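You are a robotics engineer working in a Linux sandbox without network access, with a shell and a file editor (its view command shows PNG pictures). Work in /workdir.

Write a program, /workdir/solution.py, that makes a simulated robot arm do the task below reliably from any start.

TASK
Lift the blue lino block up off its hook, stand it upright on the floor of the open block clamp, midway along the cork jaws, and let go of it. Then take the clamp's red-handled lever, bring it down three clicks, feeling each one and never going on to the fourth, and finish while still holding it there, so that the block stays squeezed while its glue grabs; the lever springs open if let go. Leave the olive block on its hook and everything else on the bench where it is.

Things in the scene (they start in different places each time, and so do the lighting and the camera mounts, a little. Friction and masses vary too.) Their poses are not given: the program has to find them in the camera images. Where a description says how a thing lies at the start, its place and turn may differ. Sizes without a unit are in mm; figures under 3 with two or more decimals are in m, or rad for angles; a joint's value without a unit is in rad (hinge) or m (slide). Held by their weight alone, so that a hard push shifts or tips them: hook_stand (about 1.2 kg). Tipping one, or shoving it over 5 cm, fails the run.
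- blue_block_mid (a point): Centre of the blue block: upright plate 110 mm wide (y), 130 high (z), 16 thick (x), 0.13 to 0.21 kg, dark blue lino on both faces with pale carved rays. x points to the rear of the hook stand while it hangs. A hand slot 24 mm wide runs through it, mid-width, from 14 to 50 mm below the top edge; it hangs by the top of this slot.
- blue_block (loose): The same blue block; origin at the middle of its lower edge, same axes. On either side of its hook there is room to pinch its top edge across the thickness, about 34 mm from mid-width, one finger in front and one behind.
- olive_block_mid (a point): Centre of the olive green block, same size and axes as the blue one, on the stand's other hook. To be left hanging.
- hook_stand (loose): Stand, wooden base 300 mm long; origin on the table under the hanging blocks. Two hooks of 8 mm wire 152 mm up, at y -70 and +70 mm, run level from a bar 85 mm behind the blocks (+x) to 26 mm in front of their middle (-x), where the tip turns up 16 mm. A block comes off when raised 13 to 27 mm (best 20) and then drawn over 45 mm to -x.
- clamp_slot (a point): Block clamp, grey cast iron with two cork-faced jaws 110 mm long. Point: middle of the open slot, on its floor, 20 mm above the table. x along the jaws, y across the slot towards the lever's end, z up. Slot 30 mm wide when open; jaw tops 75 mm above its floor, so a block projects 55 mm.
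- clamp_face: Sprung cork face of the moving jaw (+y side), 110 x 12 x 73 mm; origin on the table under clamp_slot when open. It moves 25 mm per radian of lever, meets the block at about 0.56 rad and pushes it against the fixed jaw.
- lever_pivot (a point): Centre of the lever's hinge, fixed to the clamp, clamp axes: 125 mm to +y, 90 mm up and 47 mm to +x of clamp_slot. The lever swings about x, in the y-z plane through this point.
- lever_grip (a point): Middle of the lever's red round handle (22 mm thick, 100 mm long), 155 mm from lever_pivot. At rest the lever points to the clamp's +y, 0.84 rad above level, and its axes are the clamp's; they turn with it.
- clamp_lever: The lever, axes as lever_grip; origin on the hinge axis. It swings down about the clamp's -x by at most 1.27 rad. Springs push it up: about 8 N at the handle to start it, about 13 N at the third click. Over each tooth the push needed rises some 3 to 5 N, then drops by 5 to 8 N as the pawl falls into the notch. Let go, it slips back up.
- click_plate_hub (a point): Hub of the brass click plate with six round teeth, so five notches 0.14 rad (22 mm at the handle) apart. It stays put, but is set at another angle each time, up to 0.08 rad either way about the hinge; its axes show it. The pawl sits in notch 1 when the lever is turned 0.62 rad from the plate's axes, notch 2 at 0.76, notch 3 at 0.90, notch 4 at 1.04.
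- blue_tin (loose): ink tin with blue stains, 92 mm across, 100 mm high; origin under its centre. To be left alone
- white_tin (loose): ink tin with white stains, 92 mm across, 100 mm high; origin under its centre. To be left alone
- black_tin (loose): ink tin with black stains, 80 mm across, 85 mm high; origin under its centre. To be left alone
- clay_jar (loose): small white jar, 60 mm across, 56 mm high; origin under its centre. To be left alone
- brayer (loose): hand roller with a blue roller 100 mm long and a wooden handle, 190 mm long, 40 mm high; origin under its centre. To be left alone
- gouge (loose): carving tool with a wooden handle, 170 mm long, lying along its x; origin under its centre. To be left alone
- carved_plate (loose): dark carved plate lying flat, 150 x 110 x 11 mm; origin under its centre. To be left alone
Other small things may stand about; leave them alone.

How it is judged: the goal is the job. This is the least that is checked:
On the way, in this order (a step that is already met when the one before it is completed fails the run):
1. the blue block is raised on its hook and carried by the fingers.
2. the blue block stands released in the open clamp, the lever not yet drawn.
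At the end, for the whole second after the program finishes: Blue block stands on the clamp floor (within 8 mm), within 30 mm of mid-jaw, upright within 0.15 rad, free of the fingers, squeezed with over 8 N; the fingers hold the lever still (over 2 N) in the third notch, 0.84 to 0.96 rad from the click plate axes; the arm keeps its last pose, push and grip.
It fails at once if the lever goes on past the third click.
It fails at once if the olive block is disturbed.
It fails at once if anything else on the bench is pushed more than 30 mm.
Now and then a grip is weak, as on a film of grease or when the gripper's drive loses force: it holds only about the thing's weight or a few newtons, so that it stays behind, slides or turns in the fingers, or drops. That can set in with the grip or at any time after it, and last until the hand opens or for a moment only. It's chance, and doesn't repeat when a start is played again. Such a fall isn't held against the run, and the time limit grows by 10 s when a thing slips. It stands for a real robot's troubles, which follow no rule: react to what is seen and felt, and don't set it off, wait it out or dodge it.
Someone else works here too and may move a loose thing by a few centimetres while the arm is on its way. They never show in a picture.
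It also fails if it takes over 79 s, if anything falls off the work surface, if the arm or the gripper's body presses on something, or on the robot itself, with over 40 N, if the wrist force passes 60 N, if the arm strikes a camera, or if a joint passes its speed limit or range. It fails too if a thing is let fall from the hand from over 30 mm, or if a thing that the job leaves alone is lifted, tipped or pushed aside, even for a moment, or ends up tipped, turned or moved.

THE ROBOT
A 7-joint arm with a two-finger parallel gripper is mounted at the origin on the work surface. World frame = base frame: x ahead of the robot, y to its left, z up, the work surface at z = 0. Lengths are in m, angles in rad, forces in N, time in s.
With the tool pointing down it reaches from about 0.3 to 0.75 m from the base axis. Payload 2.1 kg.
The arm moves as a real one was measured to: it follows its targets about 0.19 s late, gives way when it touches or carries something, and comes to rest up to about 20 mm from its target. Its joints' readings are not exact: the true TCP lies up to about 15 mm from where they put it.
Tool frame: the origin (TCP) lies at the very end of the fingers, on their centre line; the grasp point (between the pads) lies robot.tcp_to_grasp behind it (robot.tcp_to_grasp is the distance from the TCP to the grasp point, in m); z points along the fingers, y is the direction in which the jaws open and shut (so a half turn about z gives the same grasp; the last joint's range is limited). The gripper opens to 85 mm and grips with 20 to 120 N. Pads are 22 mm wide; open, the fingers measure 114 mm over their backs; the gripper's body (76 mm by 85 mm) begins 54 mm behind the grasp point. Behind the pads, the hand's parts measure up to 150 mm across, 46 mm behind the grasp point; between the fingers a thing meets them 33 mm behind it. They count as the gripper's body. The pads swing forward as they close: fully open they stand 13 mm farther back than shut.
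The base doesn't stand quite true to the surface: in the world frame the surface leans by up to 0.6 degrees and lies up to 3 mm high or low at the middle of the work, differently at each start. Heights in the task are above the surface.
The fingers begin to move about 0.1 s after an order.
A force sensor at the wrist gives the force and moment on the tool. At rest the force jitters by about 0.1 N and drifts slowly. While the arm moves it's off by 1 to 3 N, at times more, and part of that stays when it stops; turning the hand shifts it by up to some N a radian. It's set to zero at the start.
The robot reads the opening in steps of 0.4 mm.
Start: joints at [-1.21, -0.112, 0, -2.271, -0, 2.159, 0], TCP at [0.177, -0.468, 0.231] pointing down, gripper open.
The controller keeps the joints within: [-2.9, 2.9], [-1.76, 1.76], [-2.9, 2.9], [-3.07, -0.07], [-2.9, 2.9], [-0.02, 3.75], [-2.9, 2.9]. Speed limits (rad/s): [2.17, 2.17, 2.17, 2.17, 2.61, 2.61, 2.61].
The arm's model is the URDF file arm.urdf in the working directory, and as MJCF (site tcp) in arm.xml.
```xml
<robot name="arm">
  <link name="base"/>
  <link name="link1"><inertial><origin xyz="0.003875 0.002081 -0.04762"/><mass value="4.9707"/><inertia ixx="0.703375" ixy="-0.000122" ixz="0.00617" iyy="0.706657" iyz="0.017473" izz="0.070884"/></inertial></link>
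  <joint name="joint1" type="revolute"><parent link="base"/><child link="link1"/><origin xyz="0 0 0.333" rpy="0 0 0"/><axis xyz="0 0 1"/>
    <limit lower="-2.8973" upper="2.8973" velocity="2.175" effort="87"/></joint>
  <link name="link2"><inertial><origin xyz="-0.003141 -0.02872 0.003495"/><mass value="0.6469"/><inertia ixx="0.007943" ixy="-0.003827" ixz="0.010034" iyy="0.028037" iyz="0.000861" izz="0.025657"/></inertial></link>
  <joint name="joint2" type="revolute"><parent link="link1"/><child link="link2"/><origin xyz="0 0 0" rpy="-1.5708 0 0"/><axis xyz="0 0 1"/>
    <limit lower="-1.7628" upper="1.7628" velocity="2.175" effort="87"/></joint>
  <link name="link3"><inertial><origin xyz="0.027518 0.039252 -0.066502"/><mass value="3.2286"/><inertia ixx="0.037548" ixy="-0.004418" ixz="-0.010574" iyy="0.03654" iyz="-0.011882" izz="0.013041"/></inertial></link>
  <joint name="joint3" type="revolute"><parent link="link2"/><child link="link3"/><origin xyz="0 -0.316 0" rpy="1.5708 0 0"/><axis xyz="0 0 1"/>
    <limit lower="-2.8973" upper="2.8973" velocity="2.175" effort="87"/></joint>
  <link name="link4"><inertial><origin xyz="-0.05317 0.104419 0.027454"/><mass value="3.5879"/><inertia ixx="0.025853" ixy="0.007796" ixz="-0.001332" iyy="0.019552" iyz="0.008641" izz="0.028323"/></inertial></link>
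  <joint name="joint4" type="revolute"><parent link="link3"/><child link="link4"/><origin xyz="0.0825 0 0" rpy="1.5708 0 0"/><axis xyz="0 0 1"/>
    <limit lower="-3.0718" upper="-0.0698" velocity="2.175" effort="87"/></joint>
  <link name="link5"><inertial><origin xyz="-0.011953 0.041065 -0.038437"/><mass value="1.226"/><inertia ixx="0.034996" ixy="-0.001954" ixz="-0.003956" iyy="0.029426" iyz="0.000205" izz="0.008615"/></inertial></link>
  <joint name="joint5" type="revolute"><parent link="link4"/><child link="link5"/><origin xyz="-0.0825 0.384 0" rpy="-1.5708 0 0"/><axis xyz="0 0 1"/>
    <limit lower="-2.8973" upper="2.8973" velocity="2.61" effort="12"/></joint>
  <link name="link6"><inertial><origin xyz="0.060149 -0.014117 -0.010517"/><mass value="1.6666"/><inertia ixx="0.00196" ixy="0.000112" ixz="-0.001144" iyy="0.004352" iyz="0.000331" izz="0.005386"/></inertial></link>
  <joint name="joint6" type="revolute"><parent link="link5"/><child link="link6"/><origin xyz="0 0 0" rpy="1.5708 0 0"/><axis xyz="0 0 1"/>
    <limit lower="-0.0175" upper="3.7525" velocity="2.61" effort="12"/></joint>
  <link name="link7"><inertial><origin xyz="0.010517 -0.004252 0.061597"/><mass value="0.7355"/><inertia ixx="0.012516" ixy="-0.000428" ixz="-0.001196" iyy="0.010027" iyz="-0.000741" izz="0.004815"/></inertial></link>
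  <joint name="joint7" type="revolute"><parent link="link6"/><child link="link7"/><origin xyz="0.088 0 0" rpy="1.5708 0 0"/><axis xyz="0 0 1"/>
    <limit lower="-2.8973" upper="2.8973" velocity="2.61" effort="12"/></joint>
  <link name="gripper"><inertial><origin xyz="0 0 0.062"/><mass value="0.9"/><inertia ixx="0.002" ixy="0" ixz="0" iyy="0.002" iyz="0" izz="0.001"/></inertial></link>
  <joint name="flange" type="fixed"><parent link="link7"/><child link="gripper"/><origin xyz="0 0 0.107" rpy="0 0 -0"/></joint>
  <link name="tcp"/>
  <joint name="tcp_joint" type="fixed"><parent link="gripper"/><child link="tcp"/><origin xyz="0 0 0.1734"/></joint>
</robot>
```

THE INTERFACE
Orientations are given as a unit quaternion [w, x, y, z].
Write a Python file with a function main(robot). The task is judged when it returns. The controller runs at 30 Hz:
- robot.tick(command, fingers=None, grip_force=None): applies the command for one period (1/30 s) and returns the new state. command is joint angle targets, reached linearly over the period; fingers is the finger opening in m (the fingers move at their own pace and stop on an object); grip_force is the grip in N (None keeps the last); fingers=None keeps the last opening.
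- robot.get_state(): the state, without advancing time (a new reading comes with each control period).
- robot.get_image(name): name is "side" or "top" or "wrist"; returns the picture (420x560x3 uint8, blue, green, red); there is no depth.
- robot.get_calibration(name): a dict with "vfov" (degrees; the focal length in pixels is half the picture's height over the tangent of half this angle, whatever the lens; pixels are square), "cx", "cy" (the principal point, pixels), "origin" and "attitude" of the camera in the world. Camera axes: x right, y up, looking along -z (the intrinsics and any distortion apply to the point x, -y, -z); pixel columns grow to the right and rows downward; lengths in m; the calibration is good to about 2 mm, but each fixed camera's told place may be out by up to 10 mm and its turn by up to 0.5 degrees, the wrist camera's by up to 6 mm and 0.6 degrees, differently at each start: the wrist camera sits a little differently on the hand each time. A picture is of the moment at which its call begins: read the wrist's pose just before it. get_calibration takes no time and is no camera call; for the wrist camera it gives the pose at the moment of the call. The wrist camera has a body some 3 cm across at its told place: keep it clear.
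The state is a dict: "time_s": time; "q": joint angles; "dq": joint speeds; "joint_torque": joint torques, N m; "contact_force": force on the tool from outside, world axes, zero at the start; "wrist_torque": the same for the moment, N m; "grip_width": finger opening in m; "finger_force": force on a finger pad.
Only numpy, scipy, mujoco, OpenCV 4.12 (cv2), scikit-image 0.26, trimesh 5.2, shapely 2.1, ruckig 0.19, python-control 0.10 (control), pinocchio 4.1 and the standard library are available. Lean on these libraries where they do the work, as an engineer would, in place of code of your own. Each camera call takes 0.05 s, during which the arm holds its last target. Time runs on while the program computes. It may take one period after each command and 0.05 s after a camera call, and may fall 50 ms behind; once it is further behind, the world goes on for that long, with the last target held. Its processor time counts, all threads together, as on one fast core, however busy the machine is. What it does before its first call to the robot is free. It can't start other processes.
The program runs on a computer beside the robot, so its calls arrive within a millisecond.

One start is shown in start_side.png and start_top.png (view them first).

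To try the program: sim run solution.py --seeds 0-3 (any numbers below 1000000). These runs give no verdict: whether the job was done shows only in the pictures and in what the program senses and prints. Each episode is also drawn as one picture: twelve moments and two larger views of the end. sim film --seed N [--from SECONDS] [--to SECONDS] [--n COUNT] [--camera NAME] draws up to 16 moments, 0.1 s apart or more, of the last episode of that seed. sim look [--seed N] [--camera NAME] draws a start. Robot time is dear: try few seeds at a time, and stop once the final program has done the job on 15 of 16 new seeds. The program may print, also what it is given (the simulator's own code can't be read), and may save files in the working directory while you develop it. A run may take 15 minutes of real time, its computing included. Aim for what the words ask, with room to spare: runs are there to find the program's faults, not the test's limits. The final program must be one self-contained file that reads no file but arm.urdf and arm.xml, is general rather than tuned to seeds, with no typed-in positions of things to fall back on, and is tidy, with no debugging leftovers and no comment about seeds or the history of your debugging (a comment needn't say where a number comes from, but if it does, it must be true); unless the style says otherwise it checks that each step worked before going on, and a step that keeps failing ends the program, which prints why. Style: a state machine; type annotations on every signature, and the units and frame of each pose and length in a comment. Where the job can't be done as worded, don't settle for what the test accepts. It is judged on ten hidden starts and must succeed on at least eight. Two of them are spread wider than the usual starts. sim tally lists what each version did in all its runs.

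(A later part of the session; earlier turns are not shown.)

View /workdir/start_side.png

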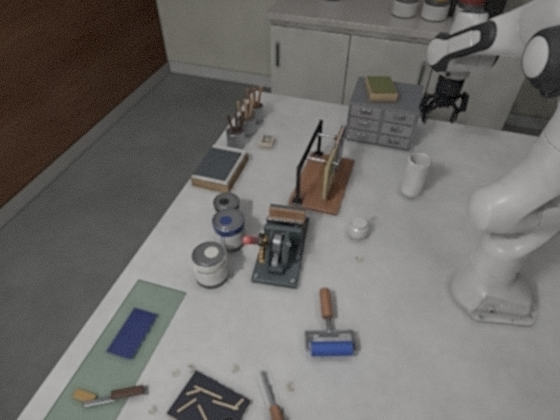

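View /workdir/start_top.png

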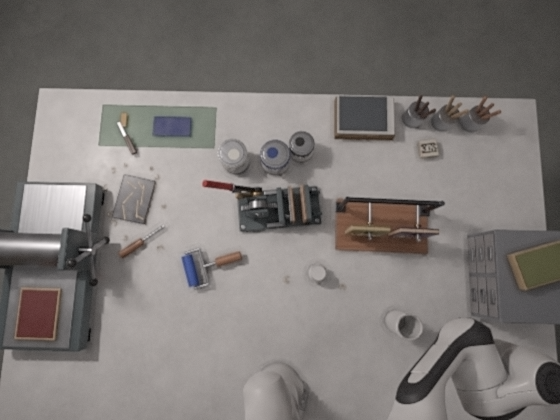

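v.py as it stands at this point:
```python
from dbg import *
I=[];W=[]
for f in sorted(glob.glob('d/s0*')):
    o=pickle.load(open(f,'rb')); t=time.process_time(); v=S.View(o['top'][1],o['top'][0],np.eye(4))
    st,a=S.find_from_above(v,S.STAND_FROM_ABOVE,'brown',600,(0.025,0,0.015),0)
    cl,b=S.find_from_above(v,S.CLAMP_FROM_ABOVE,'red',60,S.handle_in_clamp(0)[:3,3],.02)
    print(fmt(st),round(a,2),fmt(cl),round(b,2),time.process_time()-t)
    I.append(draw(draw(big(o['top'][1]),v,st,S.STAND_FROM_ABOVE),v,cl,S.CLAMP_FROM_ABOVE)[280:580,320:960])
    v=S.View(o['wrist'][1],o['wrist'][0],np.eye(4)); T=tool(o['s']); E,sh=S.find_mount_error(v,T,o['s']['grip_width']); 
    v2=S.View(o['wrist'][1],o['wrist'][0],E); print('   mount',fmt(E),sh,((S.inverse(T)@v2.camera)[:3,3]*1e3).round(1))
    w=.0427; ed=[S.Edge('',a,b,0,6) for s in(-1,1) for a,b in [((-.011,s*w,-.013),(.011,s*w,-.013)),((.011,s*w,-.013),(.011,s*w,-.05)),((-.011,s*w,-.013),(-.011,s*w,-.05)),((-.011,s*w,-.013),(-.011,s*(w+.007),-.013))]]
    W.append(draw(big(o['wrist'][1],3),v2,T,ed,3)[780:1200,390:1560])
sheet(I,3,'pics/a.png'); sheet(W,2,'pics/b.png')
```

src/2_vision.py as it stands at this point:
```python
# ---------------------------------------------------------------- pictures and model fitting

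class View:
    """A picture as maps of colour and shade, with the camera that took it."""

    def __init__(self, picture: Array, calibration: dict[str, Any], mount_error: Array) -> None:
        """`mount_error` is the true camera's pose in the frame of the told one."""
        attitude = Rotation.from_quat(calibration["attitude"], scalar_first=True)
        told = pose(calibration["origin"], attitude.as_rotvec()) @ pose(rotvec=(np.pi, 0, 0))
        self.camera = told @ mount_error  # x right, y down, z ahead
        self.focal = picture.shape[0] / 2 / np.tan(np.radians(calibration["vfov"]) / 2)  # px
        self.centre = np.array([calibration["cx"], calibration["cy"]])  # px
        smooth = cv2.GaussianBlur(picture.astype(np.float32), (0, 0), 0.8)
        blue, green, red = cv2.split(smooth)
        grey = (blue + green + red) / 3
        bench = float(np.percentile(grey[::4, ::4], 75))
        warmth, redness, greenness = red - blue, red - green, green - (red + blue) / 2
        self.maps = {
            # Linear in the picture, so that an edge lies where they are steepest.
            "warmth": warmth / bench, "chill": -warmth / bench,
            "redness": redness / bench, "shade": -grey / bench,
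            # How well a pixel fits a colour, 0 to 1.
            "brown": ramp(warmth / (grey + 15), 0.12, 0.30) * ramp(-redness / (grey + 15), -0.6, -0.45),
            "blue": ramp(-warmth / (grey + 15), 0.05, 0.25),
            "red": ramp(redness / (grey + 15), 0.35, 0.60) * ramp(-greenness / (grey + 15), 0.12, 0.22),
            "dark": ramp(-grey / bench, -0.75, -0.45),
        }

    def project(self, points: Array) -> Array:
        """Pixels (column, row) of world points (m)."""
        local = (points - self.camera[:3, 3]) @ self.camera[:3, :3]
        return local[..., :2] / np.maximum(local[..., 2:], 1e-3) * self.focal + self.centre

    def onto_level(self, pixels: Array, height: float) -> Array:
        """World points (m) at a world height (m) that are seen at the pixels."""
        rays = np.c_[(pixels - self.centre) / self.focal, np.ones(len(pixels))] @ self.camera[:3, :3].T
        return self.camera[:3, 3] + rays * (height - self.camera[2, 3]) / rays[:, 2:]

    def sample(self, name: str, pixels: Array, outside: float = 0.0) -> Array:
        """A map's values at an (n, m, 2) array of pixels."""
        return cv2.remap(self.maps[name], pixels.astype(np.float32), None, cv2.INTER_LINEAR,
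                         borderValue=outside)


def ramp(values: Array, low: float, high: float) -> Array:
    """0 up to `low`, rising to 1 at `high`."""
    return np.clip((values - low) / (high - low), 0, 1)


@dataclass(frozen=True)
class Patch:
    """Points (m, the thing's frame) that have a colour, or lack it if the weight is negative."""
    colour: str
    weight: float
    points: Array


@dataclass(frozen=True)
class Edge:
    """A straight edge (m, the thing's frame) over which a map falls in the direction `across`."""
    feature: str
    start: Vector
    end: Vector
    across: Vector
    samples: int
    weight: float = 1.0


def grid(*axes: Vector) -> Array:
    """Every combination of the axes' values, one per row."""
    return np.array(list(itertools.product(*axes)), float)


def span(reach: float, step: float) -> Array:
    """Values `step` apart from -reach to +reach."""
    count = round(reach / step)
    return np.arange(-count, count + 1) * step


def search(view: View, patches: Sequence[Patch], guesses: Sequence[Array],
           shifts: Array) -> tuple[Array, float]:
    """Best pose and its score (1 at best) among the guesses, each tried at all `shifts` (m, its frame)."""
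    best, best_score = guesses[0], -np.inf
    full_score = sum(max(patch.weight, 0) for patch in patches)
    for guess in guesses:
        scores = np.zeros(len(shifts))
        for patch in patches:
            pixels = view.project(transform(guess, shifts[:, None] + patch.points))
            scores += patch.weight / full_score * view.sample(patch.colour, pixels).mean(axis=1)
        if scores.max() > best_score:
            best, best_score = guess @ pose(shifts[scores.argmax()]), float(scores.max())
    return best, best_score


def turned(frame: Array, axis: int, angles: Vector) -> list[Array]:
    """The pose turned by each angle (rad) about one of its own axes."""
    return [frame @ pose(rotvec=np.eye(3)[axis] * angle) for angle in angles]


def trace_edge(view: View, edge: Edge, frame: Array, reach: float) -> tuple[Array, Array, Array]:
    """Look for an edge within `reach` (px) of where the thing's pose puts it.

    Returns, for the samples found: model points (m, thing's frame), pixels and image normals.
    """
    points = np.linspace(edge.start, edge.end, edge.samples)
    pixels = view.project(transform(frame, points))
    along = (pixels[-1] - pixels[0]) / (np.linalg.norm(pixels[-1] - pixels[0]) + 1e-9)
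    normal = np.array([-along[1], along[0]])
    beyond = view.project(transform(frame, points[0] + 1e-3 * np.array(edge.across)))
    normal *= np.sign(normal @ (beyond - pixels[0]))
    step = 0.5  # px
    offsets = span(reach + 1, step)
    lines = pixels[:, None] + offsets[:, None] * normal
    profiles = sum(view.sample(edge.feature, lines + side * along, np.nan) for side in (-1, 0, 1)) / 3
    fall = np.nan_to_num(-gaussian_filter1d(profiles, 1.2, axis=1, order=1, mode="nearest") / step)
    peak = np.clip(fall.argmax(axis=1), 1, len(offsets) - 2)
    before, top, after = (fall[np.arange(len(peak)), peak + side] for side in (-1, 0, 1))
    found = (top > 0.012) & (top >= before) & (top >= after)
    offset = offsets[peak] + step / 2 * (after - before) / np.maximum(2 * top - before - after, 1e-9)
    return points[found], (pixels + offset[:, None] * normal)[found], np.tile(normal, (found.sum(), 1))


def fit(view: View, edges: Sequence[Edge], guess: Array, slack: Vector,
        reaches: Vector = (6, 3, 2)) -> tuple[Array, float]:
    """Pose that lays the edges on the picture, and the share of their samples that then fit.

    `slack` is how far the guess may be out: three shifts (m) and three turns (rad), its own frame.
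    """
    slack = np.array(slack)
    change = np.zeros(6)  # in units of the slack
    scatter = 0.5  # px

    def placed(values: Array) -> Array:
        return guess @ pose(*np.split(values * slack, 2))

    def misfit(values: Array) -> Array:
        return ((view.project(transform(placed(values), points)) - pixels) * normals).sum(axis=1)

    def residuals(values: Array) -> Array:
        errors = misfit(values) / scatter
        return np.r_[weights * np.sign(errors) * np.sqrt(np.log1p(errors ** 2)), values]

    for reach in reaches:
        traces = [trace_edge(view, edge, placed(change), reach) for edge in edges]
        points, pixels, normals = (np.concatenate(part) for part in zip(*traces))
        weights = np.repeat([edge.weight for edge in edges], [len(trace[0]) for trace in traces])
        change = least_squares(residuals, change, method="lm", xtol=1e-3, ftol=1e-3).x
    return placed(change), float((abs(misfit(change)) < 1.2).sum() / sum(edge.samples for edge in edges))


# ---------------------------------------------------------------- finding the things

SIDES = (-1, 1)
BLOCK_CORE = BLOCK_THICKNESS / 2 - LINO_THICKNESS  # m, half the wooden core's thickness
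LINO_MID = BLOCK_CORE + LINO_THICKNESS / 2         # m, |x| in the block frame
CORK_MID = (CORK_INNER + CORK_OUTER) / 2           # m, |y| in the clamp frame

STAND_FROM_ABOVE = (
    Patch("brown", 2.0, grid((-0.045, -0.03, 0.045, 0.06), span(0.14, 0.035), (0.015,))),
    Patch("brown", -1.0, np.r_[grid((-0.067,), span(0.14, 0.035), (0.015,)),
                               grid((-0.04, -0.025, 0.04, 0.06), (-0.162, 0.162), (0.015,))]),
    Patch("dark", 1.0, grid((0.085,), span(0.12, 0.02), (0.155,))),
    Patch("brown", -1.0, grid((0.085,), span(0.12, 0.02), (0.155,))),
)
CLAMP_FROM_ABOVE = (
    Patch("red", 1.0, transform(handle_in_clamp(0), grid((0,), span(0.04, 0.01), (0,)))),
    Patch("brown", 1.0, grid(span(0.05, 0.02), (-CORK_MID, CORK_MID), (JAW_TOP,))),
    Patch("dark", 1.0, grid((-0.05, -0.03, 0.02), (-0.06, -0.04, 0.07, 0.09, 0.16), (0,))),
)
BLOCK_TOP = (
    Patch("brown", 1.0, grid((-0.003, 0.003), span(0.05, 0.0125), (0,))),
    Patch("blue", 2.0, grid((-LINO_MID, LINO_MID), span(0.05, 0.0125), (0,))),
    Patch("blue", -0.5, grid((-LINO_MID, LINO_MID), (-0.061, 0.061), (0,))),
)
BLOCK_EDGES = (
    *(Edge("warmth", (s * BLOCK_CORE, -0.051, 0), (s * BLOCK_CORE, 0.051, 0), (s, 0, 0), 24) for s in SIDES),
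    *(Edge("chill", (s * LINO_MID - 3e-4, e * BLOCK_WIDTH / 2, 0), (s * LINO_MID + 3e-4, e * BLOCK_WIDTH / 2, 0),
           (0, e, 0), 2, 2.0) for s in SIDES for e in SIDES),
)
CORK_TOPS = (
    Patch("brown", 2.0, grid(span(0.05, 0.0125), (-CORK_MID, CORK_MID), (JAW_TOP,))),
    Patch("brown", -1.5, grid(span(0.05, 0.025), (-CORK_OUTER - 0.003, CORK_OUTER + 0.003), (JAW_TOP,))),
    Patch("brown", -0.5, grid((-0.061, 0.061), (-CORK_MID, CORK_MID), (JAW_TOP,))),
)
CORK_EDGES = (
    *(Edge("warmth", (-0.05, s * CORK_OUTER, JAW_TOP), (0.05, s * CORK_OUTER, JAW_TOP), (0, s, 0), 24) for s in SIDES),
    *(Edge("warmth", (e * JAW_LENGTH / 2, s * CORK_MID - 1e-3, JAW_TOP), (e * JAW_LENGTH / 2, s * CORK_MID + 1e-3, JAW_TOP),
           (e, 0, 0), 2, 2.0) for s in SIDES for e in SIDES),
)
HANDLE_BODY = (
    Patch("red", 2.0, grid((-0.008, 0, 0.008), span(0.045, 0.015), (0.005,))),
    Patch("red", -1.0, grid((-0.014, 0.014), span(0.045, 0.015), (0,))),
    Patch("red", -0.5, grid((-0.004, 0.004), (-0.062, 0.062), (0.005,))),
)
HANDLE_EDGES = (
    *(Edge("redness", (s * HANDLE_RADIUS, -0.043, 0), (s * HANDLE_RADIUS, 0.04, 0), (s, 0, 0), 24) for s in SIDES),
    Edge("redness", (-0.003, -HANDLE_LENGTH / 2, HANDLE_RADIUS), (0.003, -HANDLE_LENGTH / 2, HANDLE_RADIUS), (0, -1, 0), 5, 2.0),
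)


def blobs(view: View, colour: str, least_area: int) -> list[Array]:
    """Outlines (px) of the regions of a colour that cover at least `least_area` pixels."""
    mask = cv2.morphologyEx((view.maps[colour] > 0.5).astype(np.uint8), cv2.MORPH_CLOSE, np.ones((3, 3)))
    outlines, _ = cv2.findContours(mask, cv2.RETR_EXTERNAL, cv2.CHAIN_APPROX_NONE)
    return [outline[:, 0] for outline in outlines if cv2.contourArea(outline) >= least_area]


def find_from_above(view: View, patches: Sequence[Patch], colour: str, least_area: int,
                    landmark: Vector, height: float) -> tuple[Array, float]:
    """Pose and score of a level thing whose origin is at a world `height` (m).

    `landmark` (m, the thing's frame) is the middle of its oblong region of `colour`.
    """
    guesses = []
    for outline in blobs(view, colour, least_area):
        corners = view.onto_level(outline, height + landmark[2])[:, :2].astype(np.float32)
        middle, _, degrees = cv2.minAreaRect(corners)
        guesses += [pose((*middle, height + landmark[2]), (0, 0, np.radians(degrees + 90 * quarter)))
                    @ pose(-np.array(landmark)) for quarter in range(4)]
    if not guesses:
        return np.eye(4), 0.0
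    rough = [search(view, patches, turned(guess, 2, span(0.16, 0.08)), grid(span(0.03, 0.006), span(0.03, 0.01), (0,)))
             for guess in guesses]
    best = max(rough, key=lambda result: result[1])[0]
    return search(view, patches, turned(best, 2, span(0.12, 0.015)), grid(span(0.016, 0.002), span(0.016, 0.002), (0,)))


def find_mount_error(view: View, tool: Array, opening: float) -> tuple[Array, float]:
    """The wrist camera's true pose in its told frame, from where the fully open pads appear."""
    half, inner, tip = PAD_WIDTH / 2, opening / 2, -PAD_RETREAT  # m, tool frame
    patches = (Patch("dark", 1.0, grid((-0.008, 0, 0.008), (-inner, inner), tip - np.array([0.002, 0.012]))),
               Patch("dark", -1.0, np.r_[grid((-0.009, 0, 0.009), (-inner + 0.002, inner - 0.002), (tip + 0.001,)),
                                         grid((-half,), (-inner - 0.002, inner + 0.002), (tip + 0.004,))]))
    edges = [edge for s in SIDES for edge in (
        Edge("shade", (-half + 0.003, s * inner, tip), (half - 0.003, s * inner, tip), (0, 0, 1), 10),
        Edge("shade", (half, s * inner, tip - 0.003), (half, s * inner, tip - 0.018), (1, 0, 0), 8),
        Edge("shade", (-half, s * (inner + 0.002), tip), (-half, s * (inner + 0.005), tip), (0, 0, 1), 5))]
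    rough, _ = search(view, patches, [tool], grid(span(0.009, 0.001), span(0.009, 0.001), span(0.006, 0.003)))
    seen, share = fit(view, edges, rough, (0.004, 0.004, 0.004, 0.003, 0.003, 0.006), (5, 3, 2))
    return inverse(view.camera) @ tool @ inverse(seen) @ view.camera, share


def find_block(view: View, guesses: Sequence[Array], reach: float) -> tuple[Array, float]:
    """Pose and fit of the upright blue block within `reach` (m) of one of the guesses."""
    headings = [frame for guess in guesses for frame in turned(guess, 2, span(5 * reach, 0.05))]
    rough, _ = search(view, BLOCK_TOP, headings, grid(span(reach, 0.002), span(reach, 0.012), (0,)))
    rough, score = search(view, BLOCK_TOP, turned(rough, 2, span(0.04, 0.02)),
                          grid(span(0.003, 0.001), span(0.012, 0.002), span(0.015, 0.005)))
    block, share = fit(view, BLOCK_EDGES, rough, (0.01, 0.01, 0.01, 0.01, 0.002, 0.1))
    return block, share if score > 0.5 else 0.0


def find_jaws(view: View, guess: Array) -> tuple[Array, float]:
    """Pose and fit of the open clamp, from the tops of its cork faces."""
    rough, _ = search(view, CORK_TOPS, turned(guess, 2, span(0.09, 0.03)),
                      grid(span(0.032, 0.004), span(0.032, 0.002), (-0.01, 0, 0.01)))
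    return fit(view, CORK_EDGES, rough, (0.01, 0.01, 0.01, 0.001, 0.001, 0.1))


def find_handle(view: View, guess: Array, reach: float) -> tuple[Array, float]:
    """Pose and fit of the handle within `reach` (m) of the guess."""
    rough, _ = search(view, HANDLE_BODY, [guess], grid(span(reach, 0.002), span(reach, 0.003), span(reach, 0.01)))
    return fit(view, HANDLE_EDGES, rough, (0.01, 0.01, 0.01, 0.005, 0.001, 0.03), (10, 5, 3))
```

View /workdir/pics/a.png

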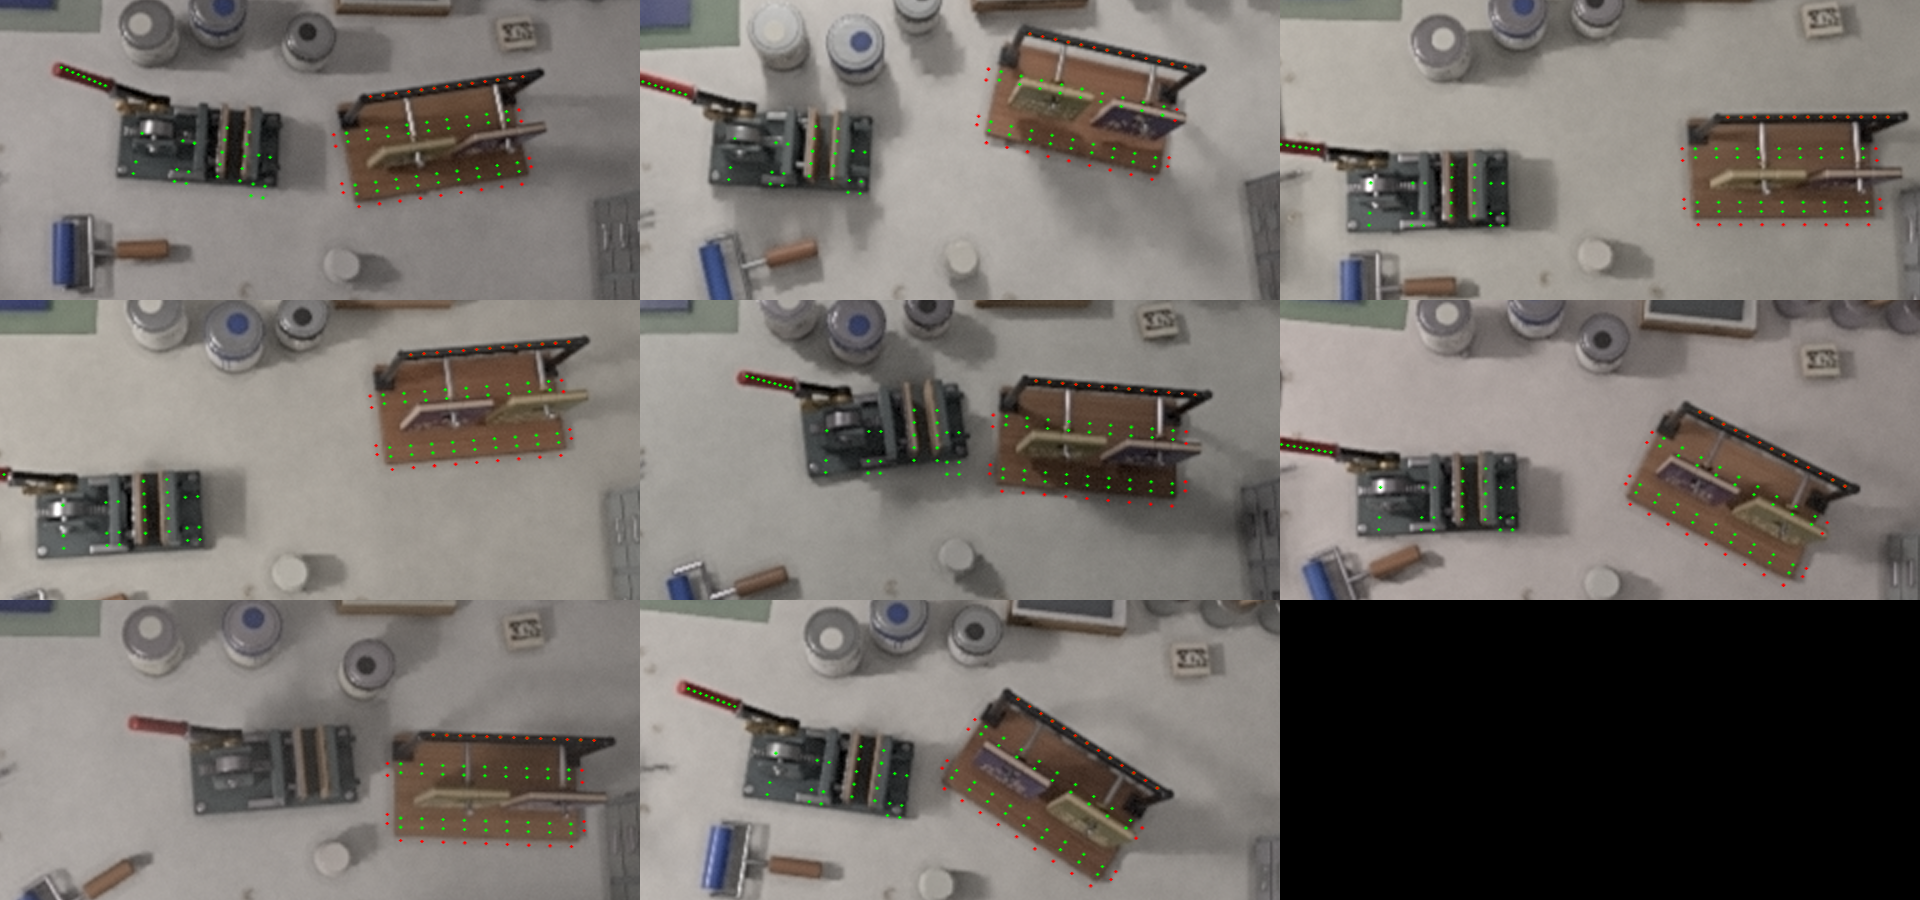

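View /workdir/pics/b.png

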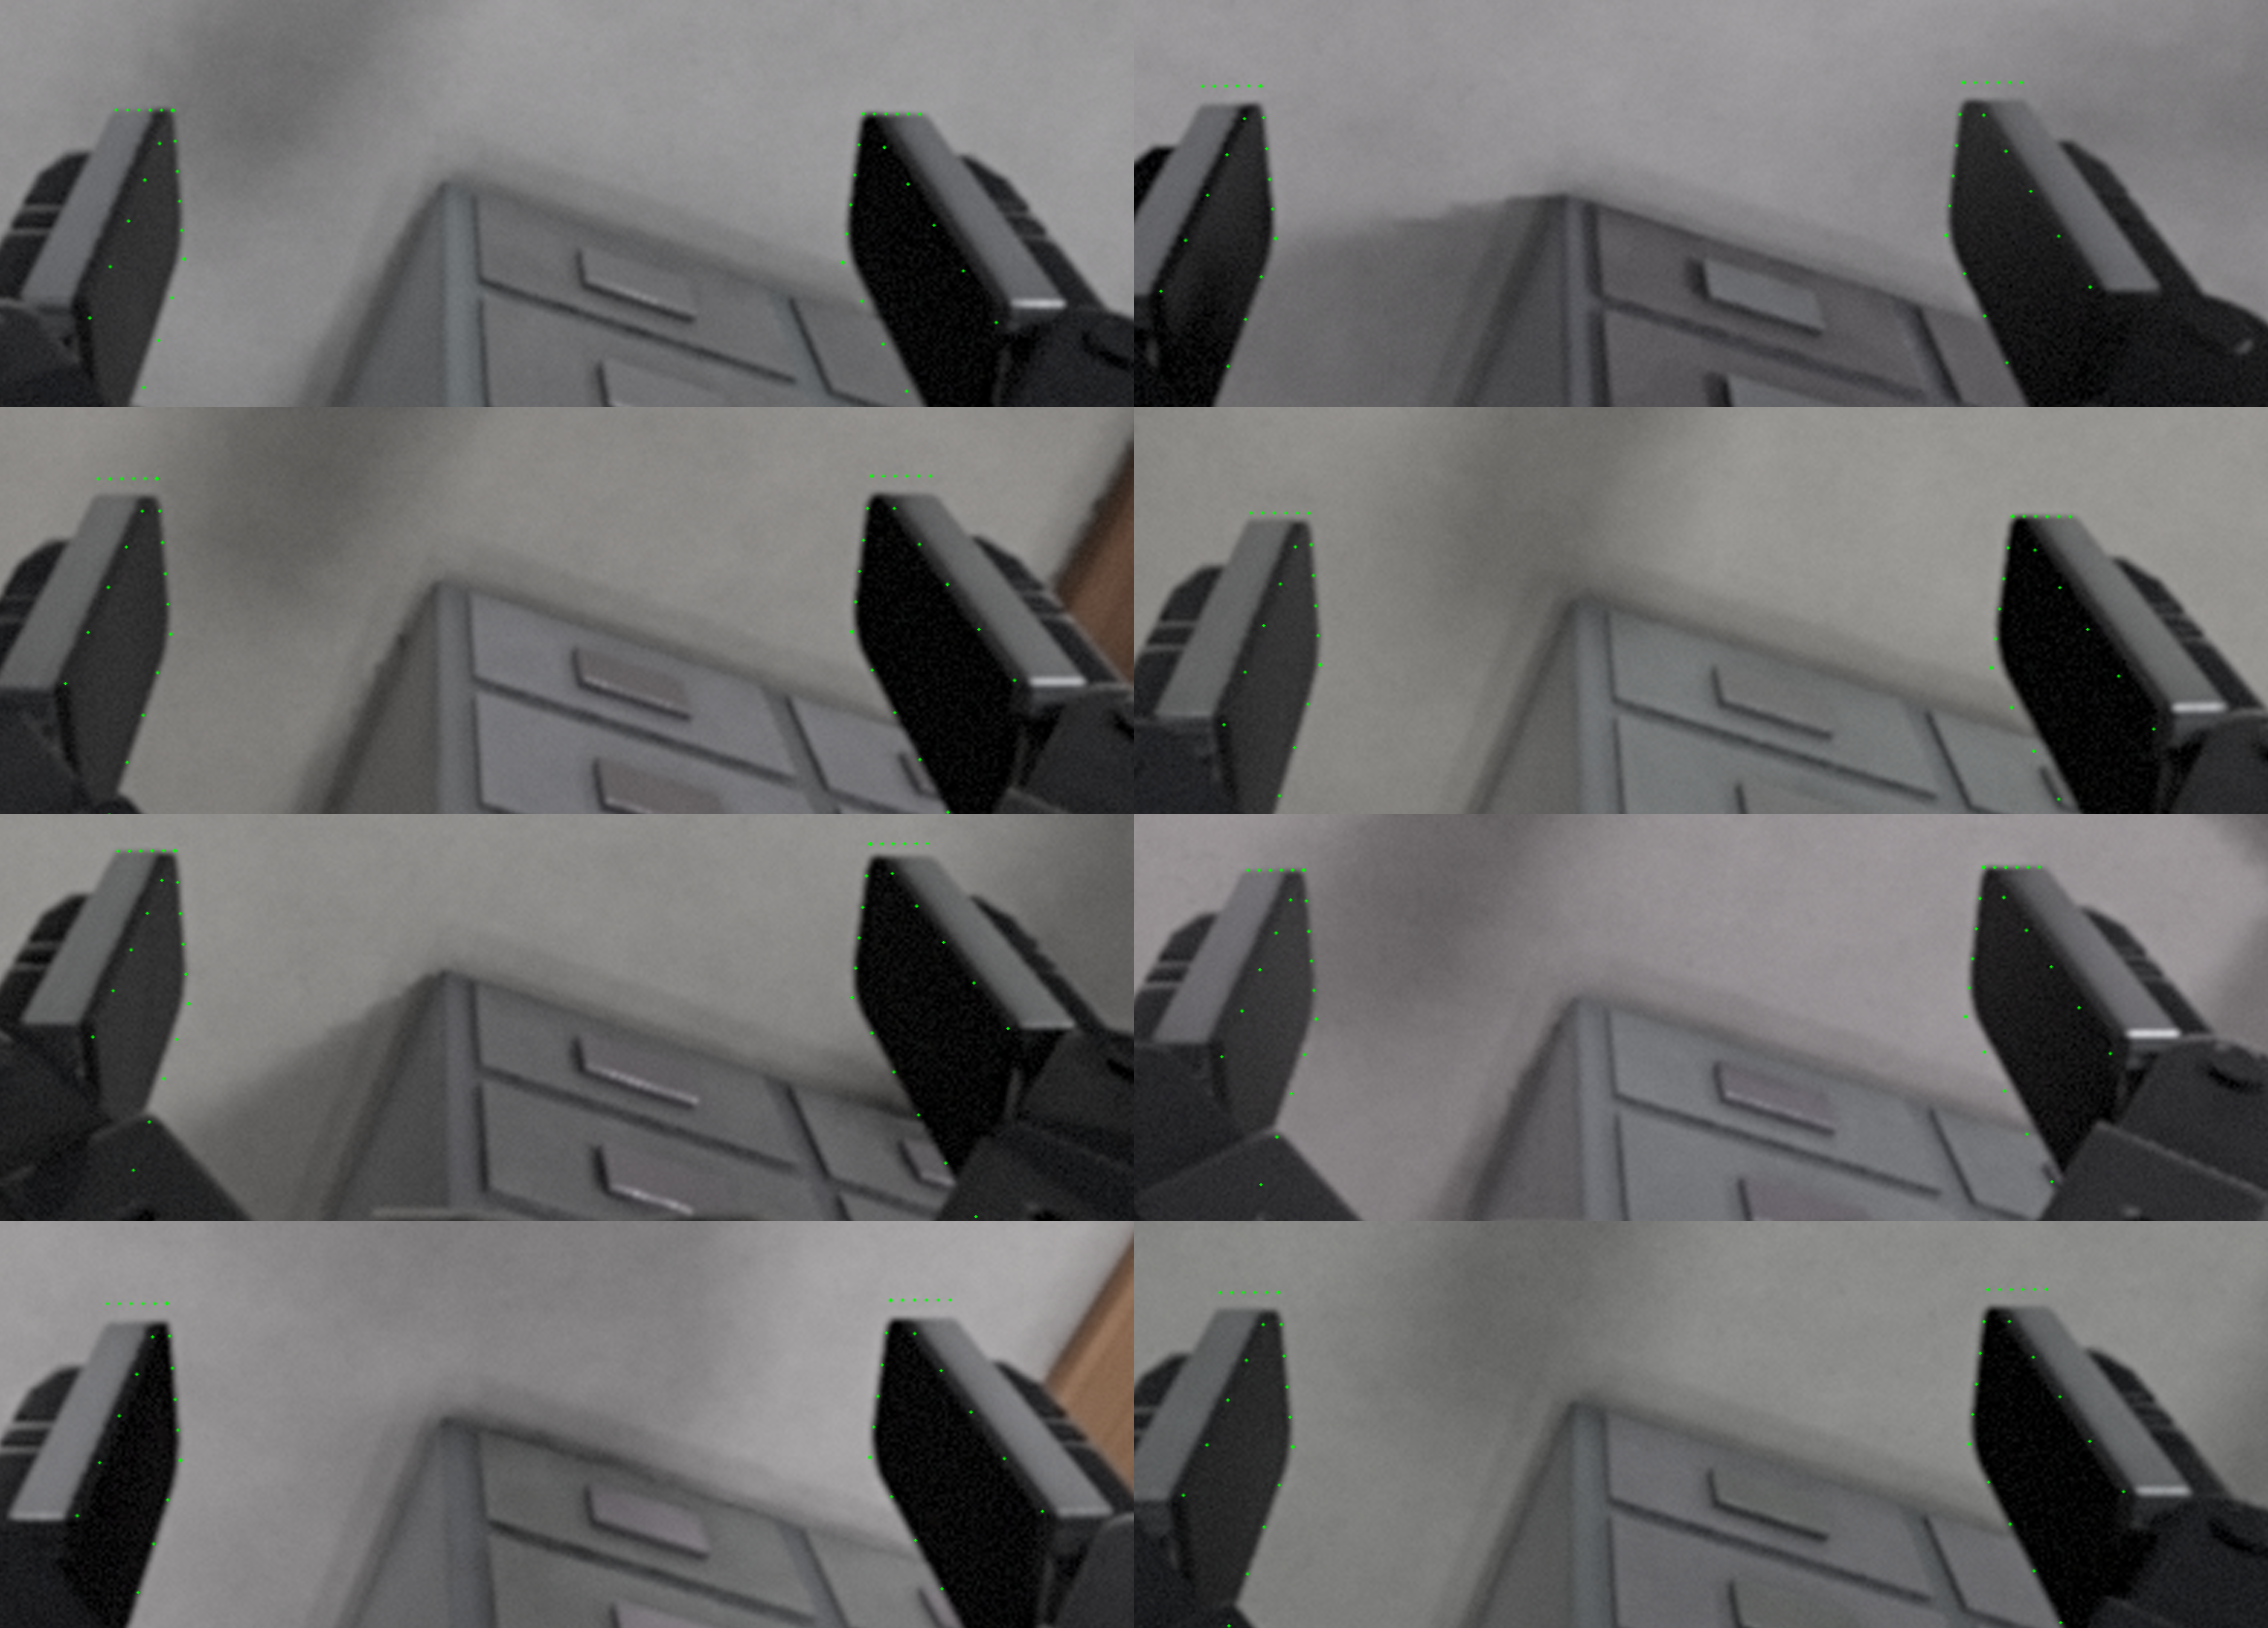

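```bash
cd /workdir; python - <<'E'
s=open('src/2_vision.py').read()
a=s.index("        blue, green, red = cv2.split(smooth)"); b=s.index("    def project")
s=s[:a]+'''        coarse = smooth[::4, ::4].reshape(-1, 3)
        bright = coarse[coarse.sum(axis=1) >= np.percentile(coarse.sum(axis=1), 60)]
        blue, green, red = cv2.split(smooth / np.median(bright, axis=0))  # the bench becomes 1, 1, 1
        grey = (blue + green + red) / 3
        warmth, redness, yellowness = ((a - b) / (grey + 0.1) for a, b in ((red, blue), (red, green), (green, blue)))
        self.maps = {
            # Linear in the picture, so that an edge lies where they are steepest.
            "warmth": red - blue, "chill": blue - red, "redness": red - green, "shade": -grey,
            # How well a pixel fits a colour, 0 to 1.
            "brown": ramp(warmth, 0.08, 0.24) * ramp(yellowness - 0.2 * redness, -0.02, 0.03),
            "blue": ramp(-warmth, 0.04, 0.22),
            "red": ramp(redness, 0.15, 0.35) * ramp(0.25 * redness - abs(yellowness), -0.03, 0.03),
            "dark": ramp(-grey, -0.8, -0.5),
        }

'''+s[b:]
a=s.index("    guesses = []\n    for outline"); b=s.index("def find_mount_error")
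s=s[:a]+'''    guesses = []
    for outline in blobs(view, colour, least_area):
        outline_on_level = view.onto_level(outline, height + landmark[2])[:, :2].astype(np.float32)
        middle, _, degrees = cv2.minAreaRect(outline_on_level)
        headings = np.radians(degrees) + grid(np.arange(4) * np.pi / 2, span(0.36, 0.06)).sum(axis=1)
        guesses += [pose((*middle, height + landmark[2]), (0, 0, heading)) @ pose(-np.array(landmark))
                    for heading in headings]
    if not guesses:
        return np.eye(4), 0.0
    rough, _ = search(view, patches, guesses, grid(span(0.018, 0.006), span(0.02, 0.005), (0,)))
    return search(view, patches, turned(rough, 2, span(0.09, 0.015)), grid(span(0.016, 0.002), span(0.016, 0.002), (0,)))


'''+s[b:]
s=s.replace('''        Edge("shade", (half, s * inner, tip - 0.003), (half, s * inner, tip - 0.018), (1, 0, 0), 8),
        Edge("shade", (-half, s * (inner + 0.002), tip), (-half, s * (inner + 0.005), tip), (0, 0, 1), 5))]''','''        Edge("shade", (-half, s * (inner + 0.001), tip), (-half, s * (inner + 0.005), tip), (0, 0, 1), 8))]''').replace("0.003, 0.003, 0.006), (5, 3, 2))","0.003, 0.003, 0.006), (9, 4, 2))").replace("(half - 0.003, s * inner, tip), (0, 0, 1), 10)","(half - 0.006, s * inner, tip), (0, -s, 0), 10)")
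open('src/2_vision.py','w').write(s)
E
python v.py
```

View /workdir/pics/a.png

View /workdir/pics/b.png

```text
[567.2, -333.7, 0.0, 0.0, 0.0, 0.156] 1.0 [563.0, -0.1, 20.0, 0.0, 0.0, -0.084] 0.8 0.12252754399999999
   mount [-2.4, -6.6, -0.7, 0.0, 0.001, -0.007] 1.0 [ -89.1   10.4 -141.9]
[593.6, -316.8, 0.0, 0.0, 0.0, -0.263] 0.95 [544.9, 102.8, 20.0, 0.0, 0.0, -0.14] 0.84 0.1448706249999998
   mount [3.3, -5.0, 1.4, 0.0, -0.001, 0.005] 1.0 [ -86.9    4.7 -140.5]
[494.0, -415.7, 0.0, 0.0, 0.0, 0.028] 0.99 [478.4, 104.6, 20.0, 0.0, 0.0, 0.085] 0.77 0.08926931700000007
   mount [-1.2, -2.8, 3.7, 0.0, -0.0, 0.0] 1.0 [ -84.     9.2 -139. ]
[609.9, -391.4, 0.0, 0.0, 0.0, 0.101] 0.99 [471.6, 125.2, 20.0, 0.0, 0.0, 0.06] 0.77 0.10162629499999998
   mount [-2.7, -6.0, 2.0, 0.0, -0.001, 0.003] 1.0 [ -87.6   10.7 -139.6]
[533.5, -351.6, 0.0, 0.0, 0.0, -0.109] 0.98 [596.6, -71.6, 20.0, 0.0, 0.0, 0.122] 0.83 0.09343579800000001
   mount [-2.9, 2.4, 0.0, 0.0, 0.001, -0.007] 1.0 [ -80.3   10.9 -144.2]
[494.9, -329.4, 0.0, 0.0, 0.0, -0.405] 0.98 [489.8, 82.8, 20.0, 0.0, 0.0, 0.168] 0.77 0.12254411300000001
   mount [-0.9, -0.0, -3.0, 0.0, -0.001, 0.004] 1.0 [ -83.6    8.9 -146.2]
[483.9, -411.8, 0.0, 0.0, 0.0, -0.036] 0.98 [544.4, -122.0, 20.0, 0.0, 0.0, 0.118] 0.76 0.10328536700000002
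   mount [-2.6, -3.9, 5.5, 0.0, -0.001, 0.004] 1.0 [ -84.5   10.6 -137. ]
[506.2, -248.3, 0.0, 0.0, 0.0, -0.463] 1.0 [521.7, 33.7, 20.0, 0.0, 0.0, -0.017] 0.77 0.08539612299999977
   mount [0.7, -2.9, 2.7, 0.0, -0.001, 0.002] 1.0 [ -84.5    7.3 -139.9]
```

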